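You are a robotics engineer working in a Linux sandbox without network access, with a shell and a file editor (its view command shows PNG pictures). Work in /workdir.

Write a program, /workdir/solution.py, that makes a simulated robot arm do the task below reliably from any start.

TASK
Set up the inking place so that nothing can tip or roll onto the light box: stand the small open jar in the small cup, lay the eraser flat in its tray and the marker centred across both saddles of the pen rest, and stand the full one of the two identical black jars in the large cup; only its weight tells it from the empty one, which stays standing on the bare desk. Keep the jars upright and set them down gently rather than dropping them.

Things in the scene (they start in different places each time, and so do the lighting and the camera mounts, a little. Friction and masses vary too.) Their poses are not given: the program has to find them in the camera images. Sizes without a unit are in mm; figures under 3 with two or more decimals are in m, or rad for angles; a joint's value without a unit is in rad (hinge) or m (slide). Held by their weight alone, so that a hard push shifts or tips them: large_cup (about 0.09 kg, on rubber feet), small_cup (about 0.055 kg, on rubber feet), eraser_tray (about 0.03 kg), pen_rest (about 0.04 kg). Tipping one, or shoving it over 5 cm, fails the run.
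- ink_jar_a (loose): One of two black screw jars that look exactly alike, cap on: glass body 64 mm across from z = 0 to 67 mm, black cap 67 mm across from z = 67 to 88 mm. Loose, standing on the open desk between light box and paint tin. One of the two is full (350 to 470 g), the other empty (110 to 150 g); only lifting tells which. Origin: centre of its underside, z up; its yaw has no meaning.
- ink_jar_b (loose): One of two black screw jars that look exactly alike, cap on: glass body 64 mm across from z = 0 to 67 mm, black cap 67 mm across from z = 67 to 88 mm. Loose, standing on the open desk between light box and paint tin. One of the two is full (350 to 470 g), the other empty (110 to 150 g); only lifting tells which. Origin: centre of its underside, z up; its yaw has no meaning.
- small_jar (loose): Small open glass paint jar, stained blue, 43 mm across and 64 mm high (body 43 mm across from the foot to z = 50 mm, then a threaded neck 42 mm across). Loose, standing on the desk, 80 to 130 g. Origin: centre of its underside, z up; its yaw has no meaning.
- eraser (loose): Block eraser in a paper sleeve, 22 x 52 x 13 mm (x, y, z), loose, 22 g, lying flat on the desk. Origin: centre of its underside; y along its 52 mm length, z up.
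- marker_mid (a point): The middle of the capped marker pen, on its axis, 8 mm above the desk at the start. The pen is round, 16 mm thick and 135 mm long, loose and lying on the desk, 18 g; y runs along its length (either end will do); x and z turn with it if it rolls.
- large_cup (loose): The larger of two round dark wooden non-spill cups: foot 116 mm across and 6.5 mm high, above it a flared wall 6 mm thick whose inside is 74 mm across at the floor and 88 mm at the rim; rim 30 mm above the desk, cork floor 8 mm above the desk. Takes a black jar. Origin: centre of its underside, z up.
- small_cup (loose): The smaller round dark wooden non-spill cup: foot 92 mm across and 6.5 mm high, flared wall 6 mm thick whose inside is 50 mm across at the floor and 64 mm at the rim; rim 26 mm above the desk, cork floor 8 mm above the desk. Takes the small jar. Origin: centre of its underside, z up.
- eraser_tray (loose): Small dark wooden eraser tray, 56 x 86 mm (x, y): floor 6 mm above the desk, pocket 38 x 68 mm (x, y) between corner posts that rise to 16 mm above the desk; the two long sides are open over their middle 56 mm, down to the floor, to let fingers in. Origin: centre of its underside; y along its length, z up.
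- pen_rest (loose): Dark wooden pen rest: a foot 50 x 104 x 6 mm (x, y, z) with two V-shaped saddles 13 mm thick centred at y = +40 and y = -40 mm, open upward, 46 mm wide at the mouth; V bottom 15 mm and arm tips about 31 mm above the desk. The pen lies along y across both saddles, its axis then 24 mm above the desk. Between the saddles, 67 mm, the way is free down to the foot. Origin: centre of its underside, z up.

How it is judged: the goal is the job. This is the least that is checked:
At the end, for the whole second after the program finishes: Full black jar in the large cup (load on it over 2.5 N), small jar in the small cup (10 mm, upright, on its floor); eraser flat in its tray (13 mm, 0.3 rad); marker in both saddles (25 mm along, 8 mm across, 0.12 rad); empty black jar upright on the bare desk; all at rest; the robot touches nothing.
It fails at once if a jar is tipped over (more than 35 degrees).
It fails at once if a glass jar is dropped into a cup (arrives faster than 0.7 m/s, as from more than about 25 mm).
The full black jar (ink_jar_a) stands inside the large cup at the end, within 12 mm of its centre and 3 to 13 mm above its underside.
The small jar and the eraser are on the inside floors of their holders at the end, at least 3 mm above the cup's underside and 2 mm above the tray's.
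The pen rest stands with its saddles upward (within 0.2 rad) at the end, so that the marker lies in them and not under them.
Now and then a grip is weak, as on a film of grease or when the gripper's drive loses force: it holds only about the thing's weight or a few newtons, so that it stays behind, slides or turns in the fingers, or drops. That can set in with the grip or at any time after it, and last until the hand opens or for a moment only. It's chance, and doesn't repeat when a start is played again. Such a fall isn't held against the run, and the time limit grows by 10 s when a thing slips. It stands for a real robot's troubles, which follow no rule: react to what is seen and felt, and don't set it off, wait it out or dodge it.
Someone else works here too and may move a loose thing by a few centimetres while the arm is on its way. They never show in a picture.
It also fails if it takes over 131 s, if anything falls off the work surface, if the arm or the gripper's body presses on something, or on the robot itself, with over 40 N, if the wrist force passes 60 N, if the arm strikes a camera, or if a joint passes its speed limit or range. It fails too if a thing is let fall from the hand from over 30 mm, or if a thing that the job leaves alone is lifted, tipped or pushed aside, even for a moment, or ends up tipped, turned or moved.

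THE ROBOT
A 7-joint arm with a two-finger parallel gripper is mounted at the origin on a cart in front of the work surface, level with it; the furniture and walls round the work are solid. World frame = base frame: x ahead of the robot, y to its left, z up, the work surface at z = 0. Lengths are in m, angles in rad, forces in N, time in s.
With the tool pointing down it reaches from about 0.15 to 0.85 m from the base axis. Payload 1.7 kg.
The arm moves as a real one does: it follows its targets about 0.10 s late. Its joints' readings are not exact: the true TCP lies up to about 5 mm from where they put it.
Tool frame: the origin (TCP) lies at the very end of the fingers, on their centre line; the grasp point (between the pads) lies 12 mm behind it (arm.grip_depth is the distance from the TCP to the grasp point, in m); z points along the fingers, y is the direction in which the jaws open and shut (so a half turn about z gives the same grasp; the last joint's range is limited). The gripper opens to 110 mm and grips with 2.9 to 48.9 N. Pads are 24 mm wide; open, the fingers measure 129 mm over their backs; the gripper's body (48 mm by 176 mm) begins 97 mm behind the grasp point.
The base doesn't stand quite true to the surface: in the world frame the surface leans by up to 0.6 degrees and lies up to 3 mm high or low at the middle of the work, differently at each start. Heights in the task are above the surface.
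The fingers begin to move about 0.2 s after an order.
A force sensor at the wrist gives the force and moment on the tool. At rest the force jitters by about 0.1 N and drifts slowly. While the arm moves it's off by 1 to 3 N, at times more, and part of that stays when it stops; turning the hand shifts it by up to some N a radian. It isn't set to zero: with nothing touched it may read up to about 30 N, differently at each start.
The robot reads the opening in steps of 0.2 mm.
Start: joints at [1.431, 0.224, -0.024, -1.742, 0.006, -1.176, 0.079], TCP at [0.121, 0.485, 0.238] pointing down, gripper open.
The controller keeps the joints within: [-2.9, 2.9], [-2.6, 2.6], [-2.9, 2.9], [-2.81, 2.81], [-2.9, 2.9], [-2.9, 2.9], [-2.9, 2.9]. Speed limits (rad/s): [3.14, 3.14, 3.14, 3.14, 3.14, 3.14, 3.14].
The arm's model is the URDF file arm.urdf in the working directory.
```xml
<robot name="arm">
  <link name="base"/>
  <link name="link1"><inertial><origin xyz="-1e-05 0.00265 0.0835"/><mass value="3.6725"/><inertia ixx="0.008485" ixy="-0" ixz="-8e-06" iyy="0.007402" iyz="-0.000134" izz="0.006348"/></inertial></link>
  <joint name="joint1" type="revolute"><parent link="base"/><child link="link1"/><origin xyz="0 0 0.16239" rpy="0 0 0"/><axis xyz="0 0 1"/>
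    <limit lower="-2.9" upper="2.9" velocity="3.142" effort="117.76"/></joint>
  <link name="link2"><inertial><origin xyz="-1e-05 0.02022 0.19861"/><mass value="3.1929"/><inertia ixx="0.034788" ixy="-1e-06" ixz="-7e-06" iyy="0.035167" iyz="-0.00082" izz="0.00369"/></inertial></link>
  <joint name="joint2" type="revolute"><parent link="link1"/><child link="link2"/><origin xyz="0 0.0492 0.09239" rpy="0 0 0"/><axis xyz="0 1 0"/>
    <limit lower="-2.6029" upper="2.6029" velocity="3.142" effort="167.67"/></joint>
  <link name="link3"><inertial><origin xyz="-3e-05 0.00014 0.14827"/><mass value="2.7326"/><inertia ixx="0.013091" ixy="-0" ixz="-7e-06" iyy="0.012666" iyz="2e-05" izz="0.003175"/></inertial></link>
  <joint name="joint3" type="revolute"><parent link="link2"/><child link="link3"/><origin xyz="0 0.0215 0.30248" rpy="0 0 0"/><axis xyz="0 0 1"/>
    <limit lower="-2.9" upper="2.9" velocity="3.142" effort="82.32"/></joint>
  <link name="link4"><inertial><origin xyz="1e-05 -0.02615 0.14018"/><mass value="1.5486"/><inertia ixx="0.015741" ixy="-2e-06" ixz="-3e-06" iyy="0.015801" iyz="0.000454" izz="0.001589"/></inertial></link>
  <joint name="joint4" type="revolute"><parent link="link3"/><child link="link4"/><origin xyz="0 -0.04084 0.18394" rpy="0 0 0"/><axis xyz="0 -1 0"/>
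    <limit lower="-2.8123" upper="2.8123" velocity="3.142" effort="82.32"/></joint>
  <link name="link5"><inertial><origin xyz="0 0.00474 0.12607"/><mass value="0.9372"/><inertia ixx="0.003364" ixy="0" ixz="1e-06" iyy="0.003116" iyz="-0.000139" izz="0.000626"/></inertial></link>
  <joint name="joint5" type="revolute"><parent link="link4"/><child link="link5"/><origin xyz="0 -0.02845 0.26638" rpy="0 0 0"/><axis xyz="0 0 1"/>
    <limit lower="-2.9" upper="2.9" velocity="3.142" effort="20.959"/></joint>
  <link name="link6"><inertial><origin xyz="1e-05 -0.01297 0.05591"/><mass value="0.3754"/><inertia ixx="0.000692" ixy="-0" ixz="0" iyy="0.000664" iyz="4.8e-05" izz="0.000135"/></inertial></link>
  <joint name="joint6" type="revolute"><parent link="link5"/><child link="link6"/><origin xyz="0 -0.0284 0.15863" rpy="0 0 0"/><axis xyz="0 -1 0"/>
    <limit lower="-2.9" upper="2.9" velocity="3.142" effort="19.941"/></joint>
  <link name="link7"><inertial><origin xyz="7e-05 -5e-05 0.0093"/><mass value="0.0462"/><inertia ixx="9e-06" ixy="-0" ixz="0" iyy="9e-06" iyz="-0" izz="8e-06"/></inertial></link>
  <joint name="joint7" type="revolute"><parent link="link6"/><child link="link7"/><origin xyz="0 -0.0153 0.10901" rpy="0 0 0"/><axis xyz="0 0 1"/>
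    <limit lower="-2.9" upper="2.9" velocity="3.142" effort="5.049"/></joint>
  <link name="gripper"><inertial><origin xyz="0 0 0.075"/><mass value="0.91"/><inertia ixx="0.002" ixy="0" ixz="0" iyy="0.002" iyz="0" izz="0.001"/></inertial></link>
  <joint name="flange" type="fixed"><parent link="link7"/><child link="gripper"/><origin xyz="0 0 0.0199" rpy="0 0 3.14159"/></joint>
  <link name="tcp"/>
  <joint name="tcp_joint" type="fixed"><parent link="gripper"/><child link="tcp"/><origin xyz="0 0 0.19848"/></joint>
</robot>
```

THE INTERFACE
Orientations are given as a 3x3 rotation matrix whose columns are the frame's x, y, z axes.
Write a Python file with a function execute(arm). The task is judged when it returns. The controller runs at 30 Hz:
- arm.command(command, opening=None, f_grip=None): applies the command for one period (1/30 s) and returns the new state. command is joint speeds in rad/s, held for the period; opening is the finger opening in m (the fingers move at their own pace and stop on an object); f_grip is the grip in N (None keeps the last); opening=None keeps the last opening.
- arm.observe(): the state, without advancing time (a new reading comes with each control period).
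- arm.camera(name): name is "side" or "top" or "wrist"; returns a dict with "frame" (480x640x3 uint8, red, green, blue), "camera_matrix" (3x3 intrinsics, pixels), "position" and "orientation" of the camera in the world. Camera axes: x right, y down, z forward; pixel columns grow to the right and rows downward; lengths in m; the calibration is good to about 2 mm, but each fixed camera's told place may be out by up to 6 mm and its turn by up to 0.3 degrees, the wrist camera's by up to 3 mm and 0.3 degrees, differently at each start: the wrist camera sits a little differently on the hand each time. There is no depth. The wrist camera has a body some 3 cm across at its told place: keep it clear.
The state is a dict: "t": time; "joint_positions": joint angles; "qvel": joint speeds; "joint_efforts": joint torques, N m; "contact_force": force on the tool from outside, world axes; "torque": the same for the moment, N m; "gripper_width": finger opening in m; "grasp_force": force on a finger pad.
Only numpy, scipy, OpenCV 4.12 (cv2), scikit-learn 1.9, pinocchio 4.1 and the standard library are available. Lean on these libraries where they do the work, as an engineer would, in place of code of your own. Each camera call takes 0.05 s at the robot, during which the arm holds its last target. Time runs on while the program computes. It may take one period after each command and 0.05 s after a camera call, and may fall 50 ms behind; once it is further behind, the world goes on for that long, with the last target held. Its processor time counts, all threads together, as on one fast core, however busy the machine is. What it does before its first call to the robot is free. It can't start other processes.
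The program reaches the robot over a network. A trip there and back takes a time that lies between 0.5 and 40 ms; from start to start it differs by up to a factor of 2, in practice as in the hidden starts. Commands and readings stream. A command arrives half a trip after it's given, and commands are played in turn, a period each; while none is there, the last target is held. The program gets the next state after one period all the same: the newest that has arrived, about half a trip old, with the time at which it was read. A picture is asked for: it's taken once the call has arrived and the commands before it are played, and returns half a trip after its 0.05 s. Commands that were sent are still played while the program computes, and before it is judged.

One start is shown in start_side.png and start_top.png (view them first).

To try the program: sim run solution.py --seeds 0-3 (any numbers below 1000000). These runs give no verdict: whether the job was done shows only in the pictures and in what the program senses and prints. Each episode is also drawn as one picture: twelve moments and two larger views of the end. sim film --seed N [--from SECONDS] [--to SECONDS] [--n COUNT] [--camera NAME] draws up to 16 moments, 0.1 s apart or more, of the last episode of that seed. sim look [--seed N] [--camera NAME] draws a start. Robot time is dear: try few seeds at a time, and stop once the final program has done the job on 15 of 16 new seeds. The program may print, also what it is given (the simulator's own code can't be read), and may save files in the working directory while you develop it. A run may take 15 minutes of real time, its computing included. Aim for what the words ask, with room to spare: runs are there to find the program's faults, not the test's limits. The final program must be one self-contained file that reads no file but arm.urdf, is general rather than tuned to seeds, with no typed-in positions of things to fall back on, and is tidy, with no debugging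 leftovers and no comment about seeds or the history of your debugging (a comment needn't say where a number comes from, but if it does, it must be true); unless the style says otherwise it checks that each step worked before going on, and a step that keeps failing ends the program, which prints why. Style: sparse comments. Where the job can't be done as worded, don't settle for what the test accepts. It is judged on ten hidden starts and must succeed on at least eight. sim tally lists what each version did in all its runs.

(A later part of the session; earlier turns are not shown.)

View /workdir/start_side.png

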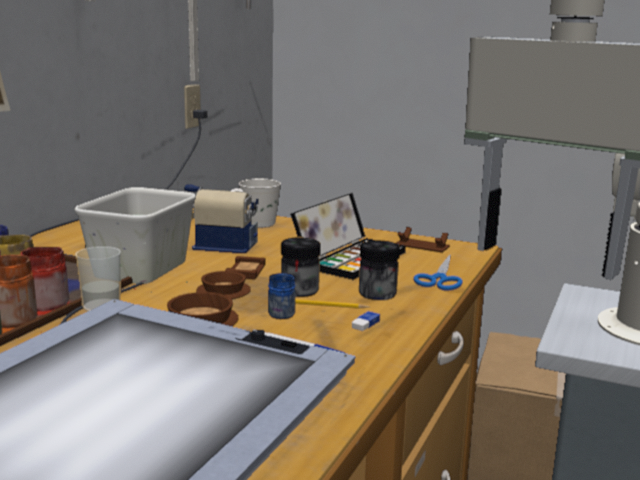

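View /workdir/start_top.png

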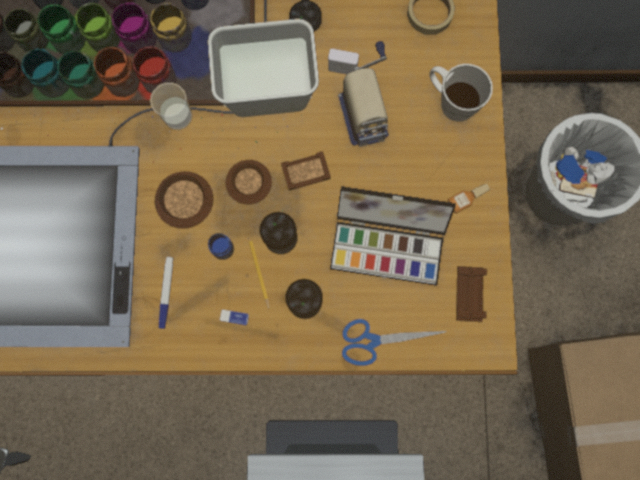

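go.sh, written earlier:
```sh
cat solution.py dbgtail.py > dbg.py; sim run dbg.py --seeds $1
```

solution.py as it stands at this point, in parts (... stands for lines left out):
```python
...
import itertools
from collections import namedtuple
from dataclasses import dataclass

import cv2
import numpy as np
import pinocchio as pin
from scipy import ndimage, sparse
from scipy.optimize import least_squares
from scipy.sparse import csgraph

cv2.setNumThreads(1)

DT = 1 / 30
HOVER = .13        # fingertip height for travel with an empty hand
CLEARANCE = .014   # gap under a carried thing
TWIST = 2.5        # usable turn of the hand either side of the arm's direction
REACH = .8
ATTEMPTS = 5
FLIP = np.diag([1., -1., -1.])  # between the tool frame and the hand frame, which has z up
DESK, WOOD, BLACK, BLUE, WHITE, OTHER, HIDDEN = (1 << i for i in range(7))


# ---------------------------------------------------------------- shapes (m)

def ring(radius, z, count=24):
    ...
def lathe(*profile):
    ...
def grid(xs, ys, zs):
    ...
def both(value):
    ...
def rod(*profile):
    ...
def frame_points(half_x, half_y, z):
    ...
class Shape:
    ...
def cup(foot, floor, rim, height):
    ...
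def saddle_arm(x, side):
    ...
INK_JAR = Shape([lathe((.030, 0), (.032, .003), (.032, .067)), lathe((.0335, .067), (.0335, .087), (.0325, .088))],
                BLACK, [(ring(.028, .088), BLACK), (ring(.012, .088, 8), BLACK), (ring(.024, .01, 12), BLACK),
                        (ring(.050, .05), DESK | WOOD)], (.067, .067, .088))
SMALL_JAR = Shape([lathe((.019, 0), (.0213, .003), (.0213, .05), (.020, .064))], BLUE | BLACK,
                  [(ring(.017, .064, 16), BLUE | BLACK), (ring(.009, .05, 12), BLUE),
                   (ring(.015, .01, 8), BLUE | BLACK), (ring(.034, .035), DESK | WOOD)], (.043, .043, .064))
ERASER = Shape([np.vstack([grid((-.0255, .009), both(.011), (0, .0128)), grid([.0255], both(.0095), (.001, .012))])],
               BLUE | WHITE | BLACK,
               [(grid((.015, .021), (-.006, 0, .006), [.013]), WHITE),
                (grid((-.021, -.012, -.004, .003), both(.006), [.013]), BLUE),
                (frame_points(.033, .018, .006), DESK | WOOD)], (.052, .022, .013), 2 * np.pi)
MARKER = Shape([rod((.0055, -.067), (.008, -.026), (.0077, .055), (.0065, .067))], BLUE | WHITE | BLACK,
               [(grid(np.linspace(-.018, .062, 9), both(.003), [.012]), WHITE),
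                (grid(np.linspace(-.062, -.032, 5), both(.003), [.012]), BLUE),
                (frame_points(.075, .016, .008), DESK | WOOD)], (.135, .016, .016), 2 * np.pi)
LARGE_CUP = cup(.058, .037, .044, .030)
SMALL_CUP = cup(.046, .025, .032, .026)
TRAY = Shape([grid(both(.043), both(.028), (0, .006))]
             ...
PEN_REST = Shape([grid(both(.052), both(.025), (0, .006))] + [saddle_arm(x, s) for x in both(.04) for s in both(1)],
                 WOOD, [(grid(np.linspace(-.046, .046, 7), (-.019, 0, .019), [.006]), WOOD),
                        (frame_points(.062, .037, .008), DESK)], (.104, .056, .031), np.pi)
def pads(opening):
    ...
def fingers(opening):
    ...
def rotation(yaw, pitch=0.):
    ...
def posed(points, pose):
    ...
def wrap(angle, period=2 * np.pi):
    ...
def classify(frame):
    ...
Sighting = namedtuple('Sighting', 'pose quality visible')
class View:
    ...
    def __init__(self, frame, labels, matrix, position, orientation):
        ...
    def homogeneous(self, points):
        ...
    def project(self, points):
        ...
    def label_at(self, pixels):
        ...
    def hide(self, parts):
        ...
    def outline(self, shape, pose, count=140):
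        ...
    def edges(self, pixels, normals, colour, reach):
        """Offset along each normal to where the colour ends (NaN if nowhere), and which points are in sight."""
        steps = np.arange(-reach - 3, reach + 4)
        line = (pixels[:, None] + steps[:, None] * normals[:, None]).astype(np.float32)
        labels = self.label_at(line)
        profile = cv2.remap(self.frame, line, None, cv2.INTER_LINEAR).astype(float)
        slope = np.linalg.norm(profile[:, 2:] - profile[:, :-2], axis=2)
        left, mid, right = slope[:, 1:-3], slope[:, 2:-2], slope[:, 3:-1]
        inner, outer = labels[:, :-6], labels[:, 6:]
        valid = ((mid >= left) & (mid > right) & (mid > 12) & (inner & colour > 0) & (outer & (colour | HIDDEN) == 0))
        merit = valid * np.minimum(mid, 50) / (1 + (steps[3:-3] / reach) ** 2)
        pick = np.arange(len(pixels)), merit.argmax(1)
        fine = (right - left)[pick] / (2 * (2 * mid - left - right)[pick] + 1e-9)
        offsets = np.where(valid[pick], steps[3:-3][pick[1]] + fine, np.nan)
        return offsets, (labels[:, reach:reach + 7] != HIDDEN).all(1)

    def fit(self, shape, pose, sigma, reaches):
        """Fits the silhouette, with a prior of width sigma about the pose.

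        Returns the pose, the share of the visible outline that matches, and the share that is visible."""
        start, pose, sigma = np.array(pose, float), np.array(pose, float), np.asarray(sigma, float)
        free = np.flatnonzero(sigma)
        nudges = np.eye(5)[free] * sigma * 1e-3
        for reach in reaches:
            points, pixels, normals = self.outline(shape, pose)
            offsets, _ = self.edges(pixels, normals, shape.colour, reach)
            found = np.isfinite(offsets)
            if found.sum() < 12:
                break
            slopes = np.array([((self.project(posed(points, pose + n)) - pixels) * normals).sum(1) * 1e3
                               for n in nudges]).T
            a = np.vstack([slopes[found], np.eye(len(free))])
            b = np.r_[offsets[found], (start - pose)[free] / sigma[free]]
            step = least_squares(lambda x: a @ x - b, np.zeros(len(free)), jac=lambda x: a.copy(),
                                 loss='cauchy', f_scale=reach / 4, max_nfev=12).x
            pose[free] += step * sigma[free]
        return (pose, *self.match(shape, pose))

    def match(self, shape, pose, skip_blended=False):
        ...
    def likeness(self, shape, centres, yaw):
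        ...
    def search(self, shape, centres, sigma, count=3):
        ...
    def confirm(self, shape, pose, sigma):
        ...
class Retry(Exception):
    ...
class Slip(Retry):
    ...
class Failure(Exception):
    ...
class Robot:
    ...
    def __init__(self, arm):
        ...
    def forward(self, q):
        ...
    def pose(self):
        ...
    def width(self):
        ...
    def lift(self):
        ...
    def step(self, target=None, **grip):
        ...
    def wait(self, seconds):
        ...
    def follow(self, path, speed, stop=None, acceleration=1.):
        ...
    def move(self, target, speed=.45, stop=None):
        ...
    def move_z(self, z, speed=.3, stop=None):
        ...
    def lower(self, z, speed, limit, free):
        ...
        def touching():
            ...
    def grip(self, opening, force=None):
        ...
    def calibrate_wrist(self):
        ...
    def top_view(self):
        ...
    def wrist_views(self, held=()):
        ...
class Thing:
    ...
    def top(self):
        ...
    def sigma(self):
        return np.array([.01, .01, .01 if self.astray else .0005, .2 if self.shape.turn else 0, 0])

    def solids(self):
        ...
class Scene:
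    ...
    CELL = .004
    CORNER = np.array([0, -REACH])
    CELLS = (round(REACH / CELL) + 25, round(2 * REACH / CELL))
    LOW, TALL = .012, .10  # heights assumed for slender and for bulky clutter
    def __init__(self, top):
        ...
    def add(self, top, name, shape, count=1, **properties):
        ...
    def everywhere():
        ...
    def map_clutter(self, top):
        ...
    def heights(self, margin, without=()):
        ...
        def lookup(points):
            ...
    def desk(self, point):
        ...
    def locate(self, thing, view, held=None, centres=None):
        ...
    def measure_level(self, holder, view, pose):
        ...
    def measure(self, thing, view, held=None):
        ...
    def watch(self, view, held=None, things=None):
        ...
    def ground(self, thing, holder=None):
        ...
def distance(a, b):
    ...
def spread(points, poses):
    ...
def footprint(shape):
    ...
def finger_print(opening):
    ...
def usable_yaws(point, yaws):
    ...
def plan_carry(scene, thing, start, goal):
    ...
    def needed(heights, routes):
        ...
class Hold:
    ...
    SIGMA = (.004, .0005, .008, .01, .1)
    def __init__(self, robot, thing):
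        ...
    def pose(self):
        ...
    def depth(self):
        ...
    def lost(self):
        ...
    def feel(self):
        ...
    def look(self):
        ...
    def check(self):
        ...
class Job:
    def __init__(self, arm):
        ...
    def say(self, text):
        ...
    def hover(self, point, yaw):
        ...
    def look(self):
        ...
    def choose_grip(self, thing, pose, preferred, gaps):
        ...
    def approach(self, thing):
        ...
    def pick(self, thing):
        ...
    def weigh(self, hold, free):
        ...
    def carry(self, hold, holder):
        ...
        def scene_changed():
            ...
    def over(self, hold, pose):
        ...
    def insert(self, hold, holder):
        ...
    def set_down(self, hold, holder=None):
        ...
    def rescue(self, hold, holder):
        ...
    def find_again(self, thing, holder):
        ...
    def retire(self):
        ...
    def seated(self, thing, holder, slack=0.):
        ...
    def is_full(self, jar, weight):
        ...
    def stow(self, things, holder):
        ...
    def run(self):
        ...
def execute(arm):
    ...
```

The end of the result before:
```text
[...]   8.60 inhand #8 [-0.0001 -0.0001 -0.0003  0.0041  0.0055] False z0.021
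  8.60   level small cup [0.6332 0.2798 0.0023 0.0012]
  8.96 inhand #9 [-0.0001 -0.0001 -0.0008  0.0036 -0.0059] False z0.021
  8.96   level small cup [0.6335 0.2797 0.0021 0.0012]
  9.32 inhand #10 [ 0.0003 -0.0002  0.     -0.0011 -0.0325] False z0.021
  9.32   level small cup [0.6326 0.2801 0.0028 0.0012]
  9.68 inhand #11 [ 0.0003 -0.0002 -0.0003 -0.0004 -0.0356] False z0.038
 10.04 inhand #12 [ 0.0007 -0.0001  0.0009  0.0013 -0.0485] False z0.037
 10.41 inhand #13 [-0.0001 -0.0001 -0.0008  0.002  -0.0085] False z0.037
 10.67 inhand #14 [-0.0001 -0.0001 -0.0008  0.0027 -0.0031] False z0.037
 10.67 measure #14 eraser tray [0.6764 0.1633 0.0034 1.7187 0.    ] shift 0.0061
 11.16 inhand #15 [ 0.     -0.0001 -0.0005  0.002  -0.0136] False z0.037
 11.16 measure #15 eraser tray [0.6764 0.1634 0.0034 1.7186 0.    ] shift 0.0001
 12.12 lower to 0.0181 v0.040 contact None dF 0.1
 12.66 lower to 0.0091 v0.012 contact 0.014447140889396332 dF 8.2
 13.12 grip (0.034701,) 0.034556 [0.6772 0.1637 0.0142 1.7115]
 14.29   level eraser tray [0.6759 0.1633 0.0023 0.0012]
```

```bash
cd /workdir; cat > show.py <<'E'
import sys,pickle,glob,os,cv2,numpy as np
f=sys.argv[1]; f=sorted(glob.glob('d/run*.pkl'),key=os.path.getmtime)[int(f)] if f[0]=='-' else f'd/run_{f}.pkl'
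P,S=pickle.load(open(f,'rb')); ims=[]
for i in map(int,sys.argv[2:]):
    im=np.ascontiguousarray(P[i]['frame'][...,::-1]); cv2.putText(im,'#%d t=%.1f'%(i,P[i]['t']),(5,20),0,.7,(255,255,255),2); ims.append(im)
while len(ims)%3: ims.append(ims[0]*0)
cv2.imwrite('t.png',np.vstack([np.hstack(ims[i:i+3]) for i in range(0,len(ims),3)]))
E
python show.py -1 2 3 5 15 16 17;  tail -20 $(ls -t d/run*.txt|head -1); grep '#[23] ' $(ls -t d/run*.txt|head -1)
```

View /workdir/t.png

```text
 13.12 grip (0.034701,) 0.034556 [0.6772 0.1637 0.0142 1.7115]
 14.29   loc #16 black jar none
 14.29   loc #16 black jar none
 14.29   loc #16 small jar [0.5563 0.0686 0.0001 0.     0.    ] q0.83 v0.84
 14.29   loc #16 large cup [ 0.6974  0.0444 -0.003   0.      0.    ] q0.80 v0.44
 14.29   loc #16 small cup [0.6307 0.2802 0.002  0.     0.    ] q0.98 v0.63
 14.29   loc #16 pen rest none
 14.29   level eraser tray [0.6759 0.1633 0.0023 0.0012]
 14.29   loc #16 eraser tray [0.6759 0.1634 0.0024 1.7161 0.    ] q0.70 v0.85
 14.29   loc #16 marker none
 14.29   loc #16 eraser none
 16.78   loc #17 black jar [ 0.4185  0.1932 -0.0002  0.      0.    ] q0.98 v1.00
 16.78   loc #17 black jar [ 0.4421  0.0622 -0.      0.      0.    ] q0.98 v1.00
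 16.78   loc #17 small jar [ 0.5632  0.0757 -0.0001  0.      0.    ] q0.98 v1.00
 16.78   loc #17 large cup [ 0.7089  0.0542 -0.0231  0.      0.    ] q0.92 v1.00
 16.78   loc #17 small cup [ 0.643   0.289  -0.0257  0.      0.    ] q0.96 v1.00
 16.78   loc #17 pen rest [ 0.4586  0.3205 -0.0001  0.1017  0.    ] q0.92 v1.00
 16.78   loc #17 eraser tray [0.6797 0.1675 0.0033 1.7138 0.    ] q0.73 v1.00
 16.78   loc #17 marker [ 0.4517 -0.2622 -0.      0.014   0.    ] q0.98 v1.00
 16.78   loc #17 eraser none
  3.10   loc #2 black jar [0.4113 0.1886 0.     0.     0.    ] q0.78 v0.28
  3.10   loc #2 black jar none
  3.10   loc #2 small jar none
  3.10   loc #2 large cup none
  3.10   loc #2 small cup [0.6321 0.2801 0.0009 0.     0.    ] q0.98 v1.00
  3.10   loc #2 pen rest [0.453  0.3169 0.0015 0.1003 0.    ] q0.93 v1.00
  3.10   loc #2 eraser tray [ 0.6779  0.1615 -0.0019  1.7153  0.    ] q0.94 v0.87
  3.10   loc #2 marker none
  3.10   loc #2 eraser [ 0.5247  0.2318 -0.0071  1.1856  0.    ] q0.97 v1.00
  3.10   loc #2 eraser [ 0.5247  0.2318 -0.0071  1.1856  0.    ] q0.97 v1.00
  3.10 measure #2 eraser [ 0.5247  0.2318 -0.0071  1.1856  0.    ] shift 0.0102
  4.66   loc #3 eraser [0.527  0.2342 0.0009 1.18   0.    ] q0.93 v1.00
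  4.66 measure #3 eraser [0.527  0.2342 0.0009 1.18   0.    ] shift 0.0033
```

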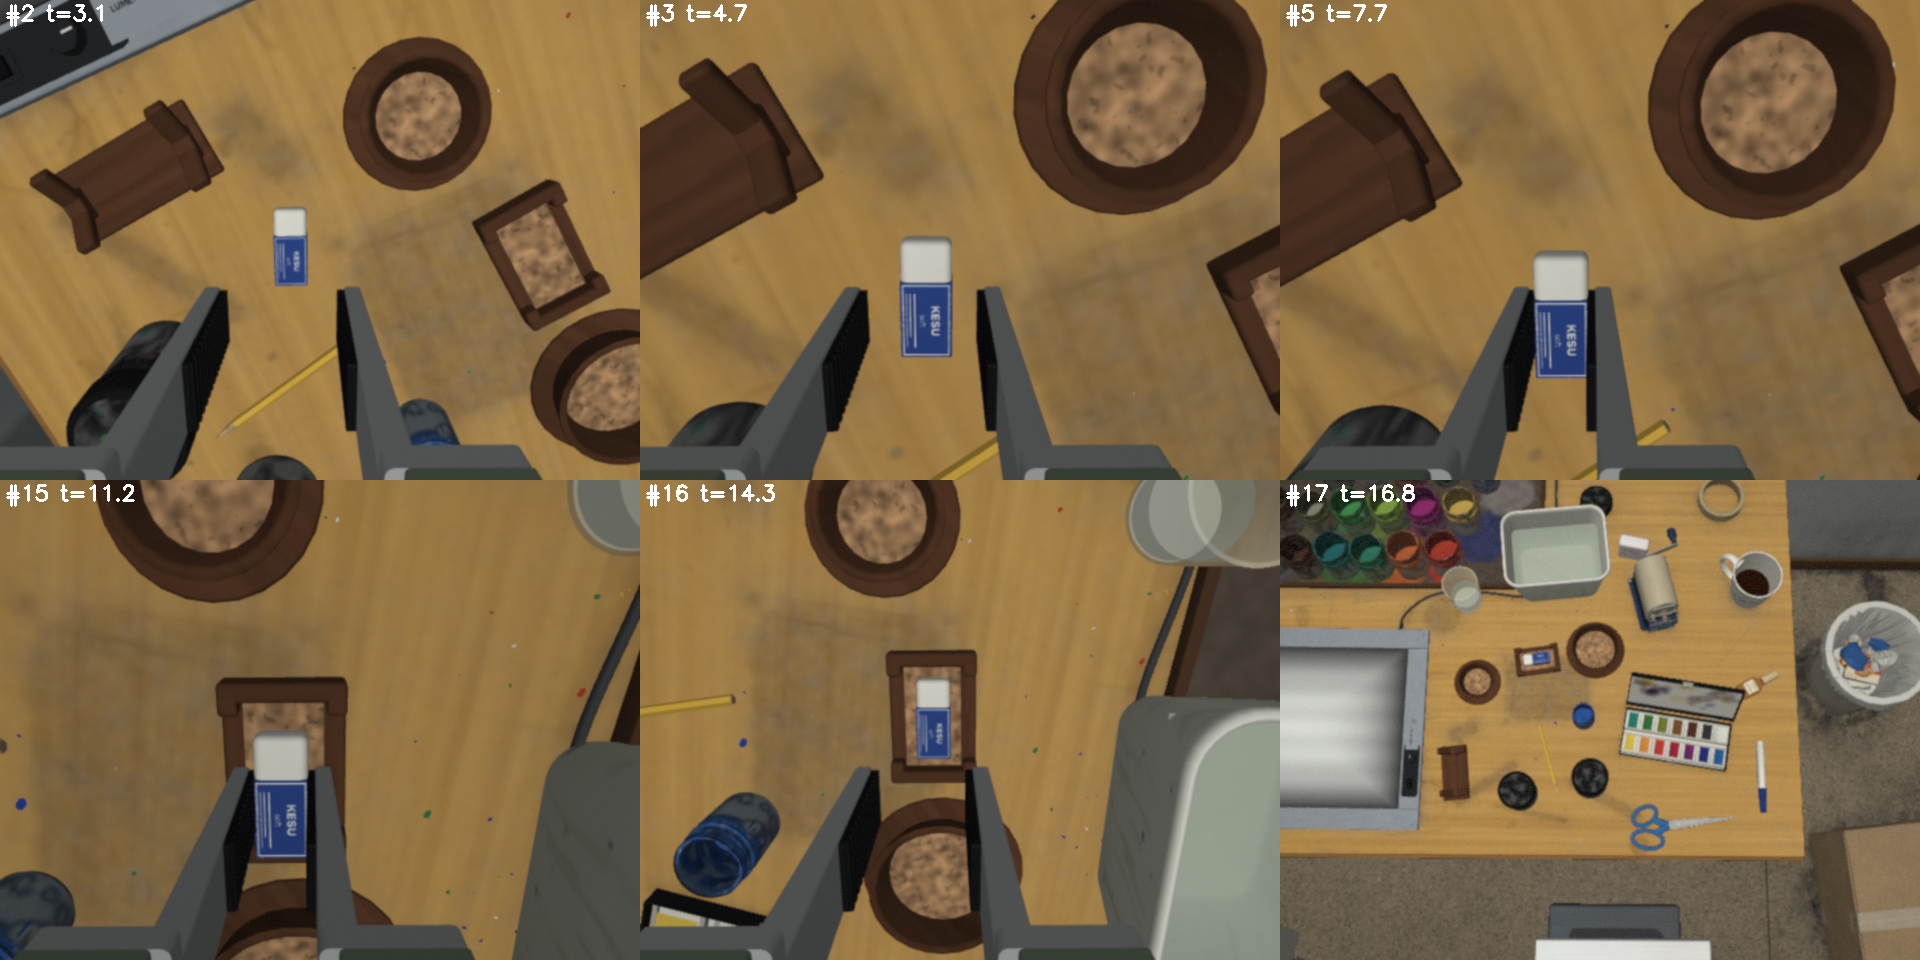

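```bash
cd /workdir; cp $(ls -t d/run*.pkl|head -1) d/a0.pkl; python - <<'E'
s=open('solution.py').read()
i=s.index("            a = np.vstack([slopes[found]"); j=s.index("            pose[free] += step")
s=s[:i]+'''            a, b, pull = slopes[found], offsets[found], (start - pose)[free] / sigma[free]
            step = np.zeros(len(free))
            for scale in (reach, reach / 2, reach / 3, reach / 4):
                weights = .3 / (1 + ((a @ step - b) / scale) ** 2)
                step = np.linalg.solve((a.T * weights) @ a + np.eye(len(free)), (a.T * weights) @ b + pull)
'''+s[j:]
s=s.replace("from scipy.optimize import least_squares\n","")
s=s.replace(".01 if self.astray else .0005",".01 if self.astray else 0")
s=s.replace('''        slope = np.linalg.norm(profile[:, 2:] - profile[:, :-2], axis=2)
''','''        profile = (profile / 255) ** GAMMA * 255
        slope = np.linalg.norm(profile[:, 2:] - profile[:, :-2], axis=2)
''').replace("ATTEMPTS = 5","ATTEMPTS = 5\nGAMMA = 1")
open('solution.py','w').write(s)
E
cat > t5.py <<'E'
import pickle,glob,time,solution
from solution import *
np.set_printoptions(precision=1,suppress=True,linewidth=200)
L,P=pickle.load(open('d/p2.pkl','rb')); R0=pickle.load(open('d/r0.pkl','rb')); A,_=pickle.load(open('d/a0.pkl','rb'))
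SH=dict(ink=INK_JAR,sj=SMALL_JAR,er=ERASER,mk=MARKER,lc=LARGE_CUP,sc=SMALL_CUP,tray=TRAY,rest=PEN_REST)
c=P[2]; mp=FLIP@c['R'].T@(c['position']-c['p']); mo=FLIP@c['R'].T@c['orientation']; err=np.array([-.0014,-.0015,.0007])
def V(c):
    h=View(c['frame'],classify(c['frame']),c['camera_matrix'],mp-err,mo).hide(fingers(c['w']))
    return View(h.frame,h.labels,h.matrix,c['position']-c['orientation']@mo.T@err,c['orientation'])
W=[V(p) for p in [p for p in P if p['name']=='wrist'][:17]+[A[2],A[3]]]
for g in (1,2.2):
  solution.GAMMA=g
  for k,sh in SH.items():
    out=[]
    for v in W:
        for p in R0[k][:2 if k=='ink' else 1]:
            u=v.project(p[:3])
            if not(40<u[0]<600 and 40<u[1]<440): continue
            q,m,vis=v.fit(sh,p,[.01,.01,.03,.2*bool(sh.turn),0],(24,16,8,4,3))
            if vis>.8: out.append('%.1f(%.2f)'%(q[2]*1e3,m))
    print(g,k,*out)
solution.GAMMA=1
v=V(A[16]); p=np.array([.6765,.1635,.011,1.716,0]); print(v.fit(ERASER,p,[.01,.01,0,.2,0],(16,8,3)),v.likeness(ERASER,p[None,:3],p[3]),v.confirm(ERASER,p,[.01,.01,0,.2,0]))
pal=np.zeros((256,3),'uint8'); pal[DESK]=(80,170,220);pal[WOOD]=(20,50,120);pal[BLUE]=(255,0,0);pal[WHITE]=255;pal[OTHER]=(0,200,0);pal[HIDDEN]=(255,0,255)
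cv2.imwrite('t.png',np.hstack([pal[V(A[i]).labels] for i in(5,15,16)]))
E
python t5.py
```

View /workdir/t.png

```text
1 ink 1.6(0.93) 2.7(0.94) 0.6(0.95) 1.5(0.99) 3.3(1.00) 3.1(0.96)
1 sj 1.0(1.00) 0.3(1.00)
1 er -8.8(0.99) 0.3(0.99) -6.7(1.00) 1.1(0.99) -2.8(0.97) -10.2(0.97) -1.1(0.99) -1.8(0.94) -1.4(0.97) -2.0(0.86) -7.1(1.00) 1.4(0.96)
1 mk 2.1(0.96)
1 lc -0.1(1.00) 1.5(1.00)
1 sc 0.0(1.00) 1.7(1.00) 1.3(1.00) 1.6(1.00) 1.0(1.00)
1 tray 1.9(0.97) 0.1(0.99) -0.5(0.98) 2.3(0.99) 1.1(0.96) -2.4(0.97)
1 rest 2.6(0.94) 0.4(0.93) 2.0(0.95) 3.5(0.98) 1.6(0.95)
2.2 ink 3.2(0.93) 4.4(0.93) 2.1(0.94) 3.3(0.99) 5.0(1.00) 3.8(0.94)
2.2 sj 3.4(1.00) 2.9(1.00)
2.2 er -5.6(0.94) 0.6(0.98) -7.9(1.00) 1.1(0.97) -1.7(0.96) -7.2(0.96) -0.5(0.98) -0.1(0.94) -0.4(0.96) -1.4(0.81) -8.0(1.00) 1.4(0.94)
2.2 mk 2.6(0.98)
2.2 lc 0.9(1.00) 2.5(1.00)
2.2 sc 1.3(1.00) 3.0(1.00) 2.6(1.00) 2.9(1.00) 2.2(1.00)
2.2 tray 3.1(0.97) 1.7(0.98) 1.6(0.96) 3.8(0.99) 2.8(0.97) -0.6(0.98)
2.2 rest 4.0(0.93) 2.1(0.91) 3.6(0.94) 4.6(0.98) 3.2(0.95)
(array([0.7, 0.2, 0. , 1.7, 0. ]), np.float64(0.7928571428571428), np.float64(1.0)) [0.9] Sighting(pose=array([0.7, 0.2, 0. , 1.7, 0. ]), quality=np.float64(0.7507836547269869), visible=np.float64(1.0))
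```

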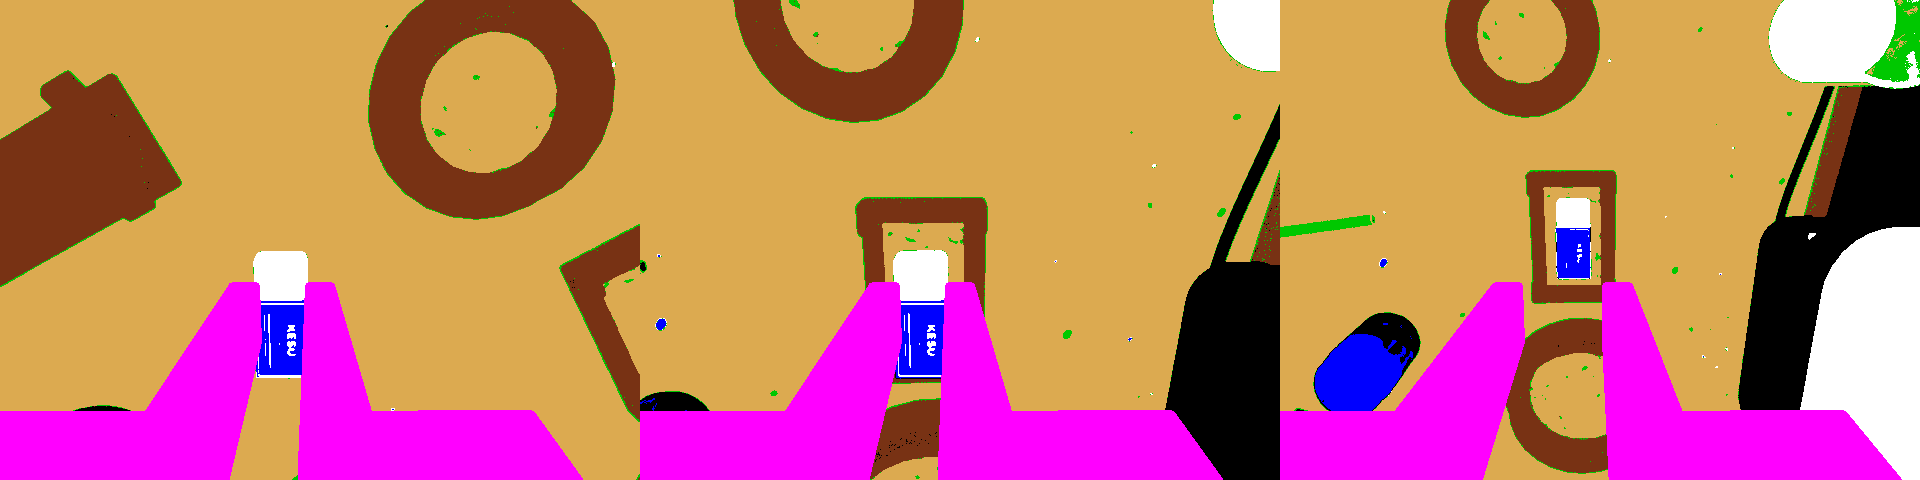

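```bash
cd /workdir; python - <<'E'
s=open('solution.py').read()
s=s.replace('''        profile = cv2.remap(self.frame, line, None, cv2.INTER_LINEAR).astype(float)
        profile = (profile / 255) ** GAMMA * 255
        slope = np.linalg.norm(profile[:, 2:] - profile[:, :-2], axis=2)
''','''        red, _, blue = cv2.remap(self.frame, line, None, cv2.INTER_LINEAR).astype(float).transpose(2, 0, 1)
        profile = np.dstack([np.maximum(red - blue, 0), .35 * red])  # warmth sets everything off from the desk
        slope = np.linalg.norm(profile[:, 2:] - profile[:, :-2], axis=2)
''').replace("\nGAMMA = 1","").replace("(mid > 12)","(mid > 6)").replace("np.minimum(mid, 50)","np.minimum(mid, 60)")
open('solution.py','w').write(s)
E
sed -i 's/for g in (1,2.2)/for g in (1,)/' t5.py; cat >> t5.py <<'E'
def pl(v1,v2):
    res=[]
    for z in np.arange(-.004,.012,.001):
        c=v2.position; G=np.stack(np.meshgrid(np.arange(-.15,.15,.0005)+c[0],np.arange(-.15,.15,.0005)+c[1],[z]),-1)[:,:,0]
        I=[];M=1
        for v in(v1,v2):
            px=v.project(G).astype('f'); g=cv2.remap(v.frame[...,0].astype('f'),px,None,1); I.append(cv2.GaussianBlur(g,(0,0),1.5)-cv2.GaussianBlur(g,(0,0),5)); M=M*(v.label_at(px)==DESK)
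        M=cv2.erode(M.astype('uint8'),np.ones((31,31)))
        cc=cv2.matchTemplate(I[0],(I[1]*M)[8:-8,8:-8],cv2.TM_CCORR); res.append((cc.max()/np.sqrt(((I[0]*M)**2).sum()*((I[1]*M)**2).sum()),z,np.unravel_index(cc.argmax(),cc.shape)))
    print(max(res))
Wp=[p for p in P if p['name']=='wrist']
pl(V(A[2]),V(A[3])); pl(V(A[2]),V(A[5])); pl(V(A[16]),V(A[15])); pl(V(Wp[15]),V(Wp[16])); pl(V(Wp[20]),V(Wp[21])); pl(V(Wp[7]),V(Wp[10]));pl(V(Wp[1]),V(Wp[6]))
E
python t5.py
```

```text
1 ink 1.2(0.93) 2.3(0.93) 0.2(0.94) 1.1(0.99) 2.9(1.00) 2.9(0.95)
1 sj 2.0(1.00) 1.0(1.00)
1 er 2.1(1.00) 4.1(0.99) 3.5(1.00) 3.7(0.98) -0.6(0.98) -0.5(0.99) 2.1(0.99) 1.7(0.95) 2.1(0.97) 1.2(0.91) 3.2(1.00) 2.9(0.99)
1 mk 3.9(1.00)
1 lc -0.1(1.00) 1.6(1.00)
1 sc 0.0(1.00) 1.7(1.00) 1.2(1.00) 1.7(1.00) 1.0(1.00)
1 tray 2.0(0.97) 0.3(0.99) -0.3(0.98) 2.6(0.99) 1.2(0.96) -2.3(0.96)
1 rest 2.6(0.94) 0.5(0.94) 2.1(0.95) 3.5(0.98) 1.6(0.95)
(array([0.7, 0.2, 0. , 1.7, 0. ]), np.float64(1.0), np.float64(1.0)) [0.9] Sighting(pose=array([0.7, 0.2, 0. , 1.7, 0. ]), quality=np.float64(0.9671308951915812), visible=np.float64(1.0))
(np.float32(0.9422753), np.float64(0.009000000000000001), (np.int64(8), np.int64(6)))
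(np.float32(0.95047003), np.float64(0.009000000000000001), (np.int64(8), np.int64(6)))
(np.float32(0.98015124), np.float64(0.006), (np.int64(8), np.int64(7)))
(np.float32(1.0341102), np.float64(0.003), (np.int64(8), np.int64(6)))
(np.float32(0.9809172), np.float64(0.005000000000000001), (np.int64(8), np.int64(7)))
(np.float32(0.76242965), np.float64(0.001), (np.int64(0), np.int64(11)))
(np.float32(0.9318587), np.float64(0.002), (np.int64(5), np.int64(9)))
```

```bash
cd /workdir; python - <<'E'
s=open('solution.py').read()
s=s.replace('''        offsets = np.where(valid[pick], steps[3:-3][pick[1]] + fine, np.nan)
''','''        bias = 0 if colour & WHITE else .7  # dark things look this many pixels too small
        offsets = np.where(valid[pick], steps[3:-3][pick[1]] + fine + bias, np.nan)
''')
open('solution.py','w').write(s)
E
python t5.py | head -8; sh go.sh 0; grep -v ' loc \|level' $(ls -t d/run*.txt|head -1)
```

```text
1 ink 3.3(0.92) 4.5(0.93) 2.3(0.92) 3.3(0.99) 5.1(1.00) 3.8(0.94)
1 sj 6.4(1.00) 5.3(1.00)
1 er 2.1(1.00) 4.1(0.99) 3.5(1.00) 3.7(0.98) -0.6(0.98) -0.5(0.99) 2.1(0.99) 1.7(0.95) 2.1(0.97) 1.2(0.91) 3.2(1.00) 2.9(0.99)
1 mk 3.9(1.00)
1 lc 2.1(1.00) 3.8(1.00)
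1 sc 2.9(1.00) 4.6(1.00) 4.2(1.00) 4.6(1.00) 3.7(1.00)
1 tray 4.8(0.97) 3.4(0.98) 3.9(0.96) 6.2(0.99) 4.5(0.98) 1.4(0.98)
1 rest 5.8(0.94) 4.0(0.92) 5.3(0.93) 6.0(0.98) 4.9(0.93)
seed 0: ran (49.41 s, 1.36 s of it while the program computed)
  peaks (forces smoothed over 0.04 s; joint_speed as a share of its limit): {'wrist_N': 9.45, 'joint_speed': 0.59}
  printed:
     14.6 s: the eraser is in the eraser tray
     27.6 s: the small jar is in the small cup
     31.7 s: the black jar is not in sight
     35.5 s: the black jar is not in sight
     39.3 s: the black jar is not in sight
     43.1 s: the black jar is not in sight
     46.9 s: the black jar is not in sight
    stopped: could not get the black jar into the large cup
    d/run_2277554
seed 0 drawn, picture: /workdir/pics/film_12_0.png
1 run
  0.00 mount [-0.0012 -0.0016  0.001 ]
  3.34 measure #2 eraser [0.5267 0.235  0.0033 1.1797 0.    ] shift 0.0064
  4.70 measure #3 eraser [0.5273 0.2348 0.0033 1.1776 0.    ] shift 0.0006
  5.63 lower to 0.0108 v0.040 contact None dF -0.2
  6.27 lower to -0.0032 v0.012 contact 0.005841429900698053 dF 11.0
  6.93 grip (0, 15) 0.020701 [0.5275 0.2348 0.0086 1.1773]
  6.93 hold eraser [ 0.0006  0.0001 -0.0028  0.0017  0.    ] [ 0.0012 -0.     -0.0029  0.0031 -0.0783]
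  8.03 inhand #5 [ 0.0004 -0.0001  0.0008 -0.     -0.0159] False z0.022
  8.03 weight 0.51
  8.54 inhand #7 [ 0.0004 -0.0001  0.0008 -0.0001 -0.0153] False z0.022
  8.90 inhand #8 [ 0.0004 -0.0001  0.0008  0.0001 -0.0179] False z0.022
  9.26 inhand #9 [ 0.0004 -0.0001  0.0008 -0.0003 -0.0179] False z0.022
  9.62 inhand #10 [ 0.0005 -0.0001  0.001  -0.0003 -0.0154] False z0.021
  9.98 inhand #11 [ 0.0005 -0.0001  0.001  -0.0006 -0.0167] False z0.033
 10.34 inhand #12 [ 0.0004 -0.0001  0.0011  0.0013 -0.0033] False z0.033
 10.88 inhand #13 [ 0.0005 -0.0001  0.0013  0.0004 -0.0053] False z0.032
 10.88 measure #13 eraser tray [0.6762 0.1634 0.0032 1.7159 0.    ] shift 0.0057
 11.37 inhand #14 [ 0.0004 -0.0001  0.0011  0.001  -0.0052] False z0.032
 11.37 measure #14 eraser tray [0.6765 0.1636 0.0032 1.7222 0.    ] shift 0.0003
 12.32 lower to 0.0161 v0.040 contact None dF -0.1
 12.93 lower to 0.0071 v0.012 contact 0.01184562384864793 dF 7.2
 13.39 grip (0.034701,) 0.034556 [0.6771 0.1626 0.0118 1.7194]
 14.56 seated eraser True [-0.0014  0.0011  0.006 ] 0.004
 14.56 SAY the eraser is in the eraser tray
 16.36 measure #16 small jar [0.5595 0.0733 0.0056 0.     0.    ] shift 0.0050
 17.82 measure #17 small jar [0.5597 0.0731 0.0056 0.     0.    ] shift 0.0003
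 18.88 lower to 0.0316 v0.090 contact None dF -0.1
 19.21 measure #18 small jar [0.5604 0.0729 0.0056 0.     0.    ] shift 0.0007
 19.81 grip (0, 18) 0.042706 [0.5602 0.0731 0.0321 0.3954]
 19.81 hold small jar [ 0.0001 -0.0002 -0.0265 -0.0001  0.    ] [-0.0014 -0.0001 -0.0269 -0.001   0.0273]
 20.90 inhand #20 [-0.0001  0.     -0.0001 -0.0009 -0.0007] False z0.046
 20.90 weight 1.11
 21.48 inhand #22 [-0.      0.     -0.0001 -0.0009 -0.0009] False z0.046
 21.84 inhand #23 [-0.      0.      0.     -0.001   0.0011] False z0.046
 22.20 inhand #24 [-0.      0.     -0.0002 -0.0009 -0.0012] False z0.046
 22.57 inhand #25 [-0.      0.      0.     -0.001   0.0013] False z0.046
 22.93 inhand #26 [-0.      0.      0.     -0.001   0.0017] False z0.067
 23.28 inhand #27 [ 0.0001  0.     -0.0003 -0.0005 -0.0051] False z0.067
 23.65 inhand #28 [-0.0001  0.     -0.0004 -0.0009 -0.0029] False z0.067
 24.07 inhand #29 [-0.0002  0.     -0.0006 -0.0009 -0.005 ] False z0.067
 24.07 measure #29 small cup [0.631  0.2802 0.0044 0.     0.    ] shift 0.0069
 24.60 inhand #30 [-0.0001  0.     -0.0004 -0.001  -0.0025] False z0.067
 24.60 measure #30 small cup [0.6311 0.2802 0.0044 0.     0.    ] shift 0.0001
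 25.63 lower to 0.0444 v0.040 contact None dF 0.0
 26.07 lower to 0.0354 v0.012 contact 0.04202645325562371 dF 8.3
 26.60 grip (0.064706,) 0.06454800000000001 [0.6316 0.2805 0.0418 0.3953]
 27.63 seated small jar True [-0.0014 -0.0001  0.008 ] 0.394
 27.63 SAY the small jar is in the small cup
 29.29 measure #32 black jar [0.4397 0.0597 0.0051 0.     0.    ] shift 0.0031
 30.22 measure #33 black jar [0.44   0.0596 0.0051 0.     0.    ] shift 0.0003
 31.38 lower to 0.0451 v0.090 contact None dF 0.2
 31.72 measure EXC the black jar is not in sight
 31.72 SAY the black jar is not in sight
 33.23 measure #36 black jar [0.4397 0.0597 0.0051 0.     0.    ] shift 0.0000
 34.03 measure #37 black jar [0.44   0.0596 0.0051 0.     0.    ] shift 0.0003
 35.19 lower to 0.0451 v0.090 contact None dF -0.0
 35.52 measure EXC the black jar is not in sight
 35.52 SAY the black jar is not in sight
 37.02 measure #40 black jar [0.4397 0.0597 0.0051 0.     0.    ] shift 0.0000
 37.81 measure #41 black jar [0.44   0.0596 0.0051 0.     0.    ] shift 0.0003
 38.97 lower to 0.0451 v0.090 contact None dF -0.1
 39.30 measure EXC the black jar is not in sight
 39.30 SAY the black jar is not in sight
 40.79 measure #44 black jar [0.4397 0.0597 0.0051 0.     0.    ] shift 0.0000
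 41.58 measure #45 black jar [0.44   0.0596 0.0051 0.     0.    ] shift 0.0003
 42.75 lower to 0.0451 v0.090 contact None dF -0.1
 43.08 measure EXC the black jar is not in sight
 43.08 SAY the black jar is not in sight
 44.57 measure #48 black jar [0.4397 0.0597 0.0051 0.     0.    ] shift 0.0000
 45.37 measure #49 black jar [0.44   0.0596 0.0051 0.     0.    ] shift 0.0003
 46.52 lower to 0.0451 v0.090 contact None dF -0.4
 46.86 measure EXC the black jar is not in sight
 46.86 SAY the black jar is not in sight
```

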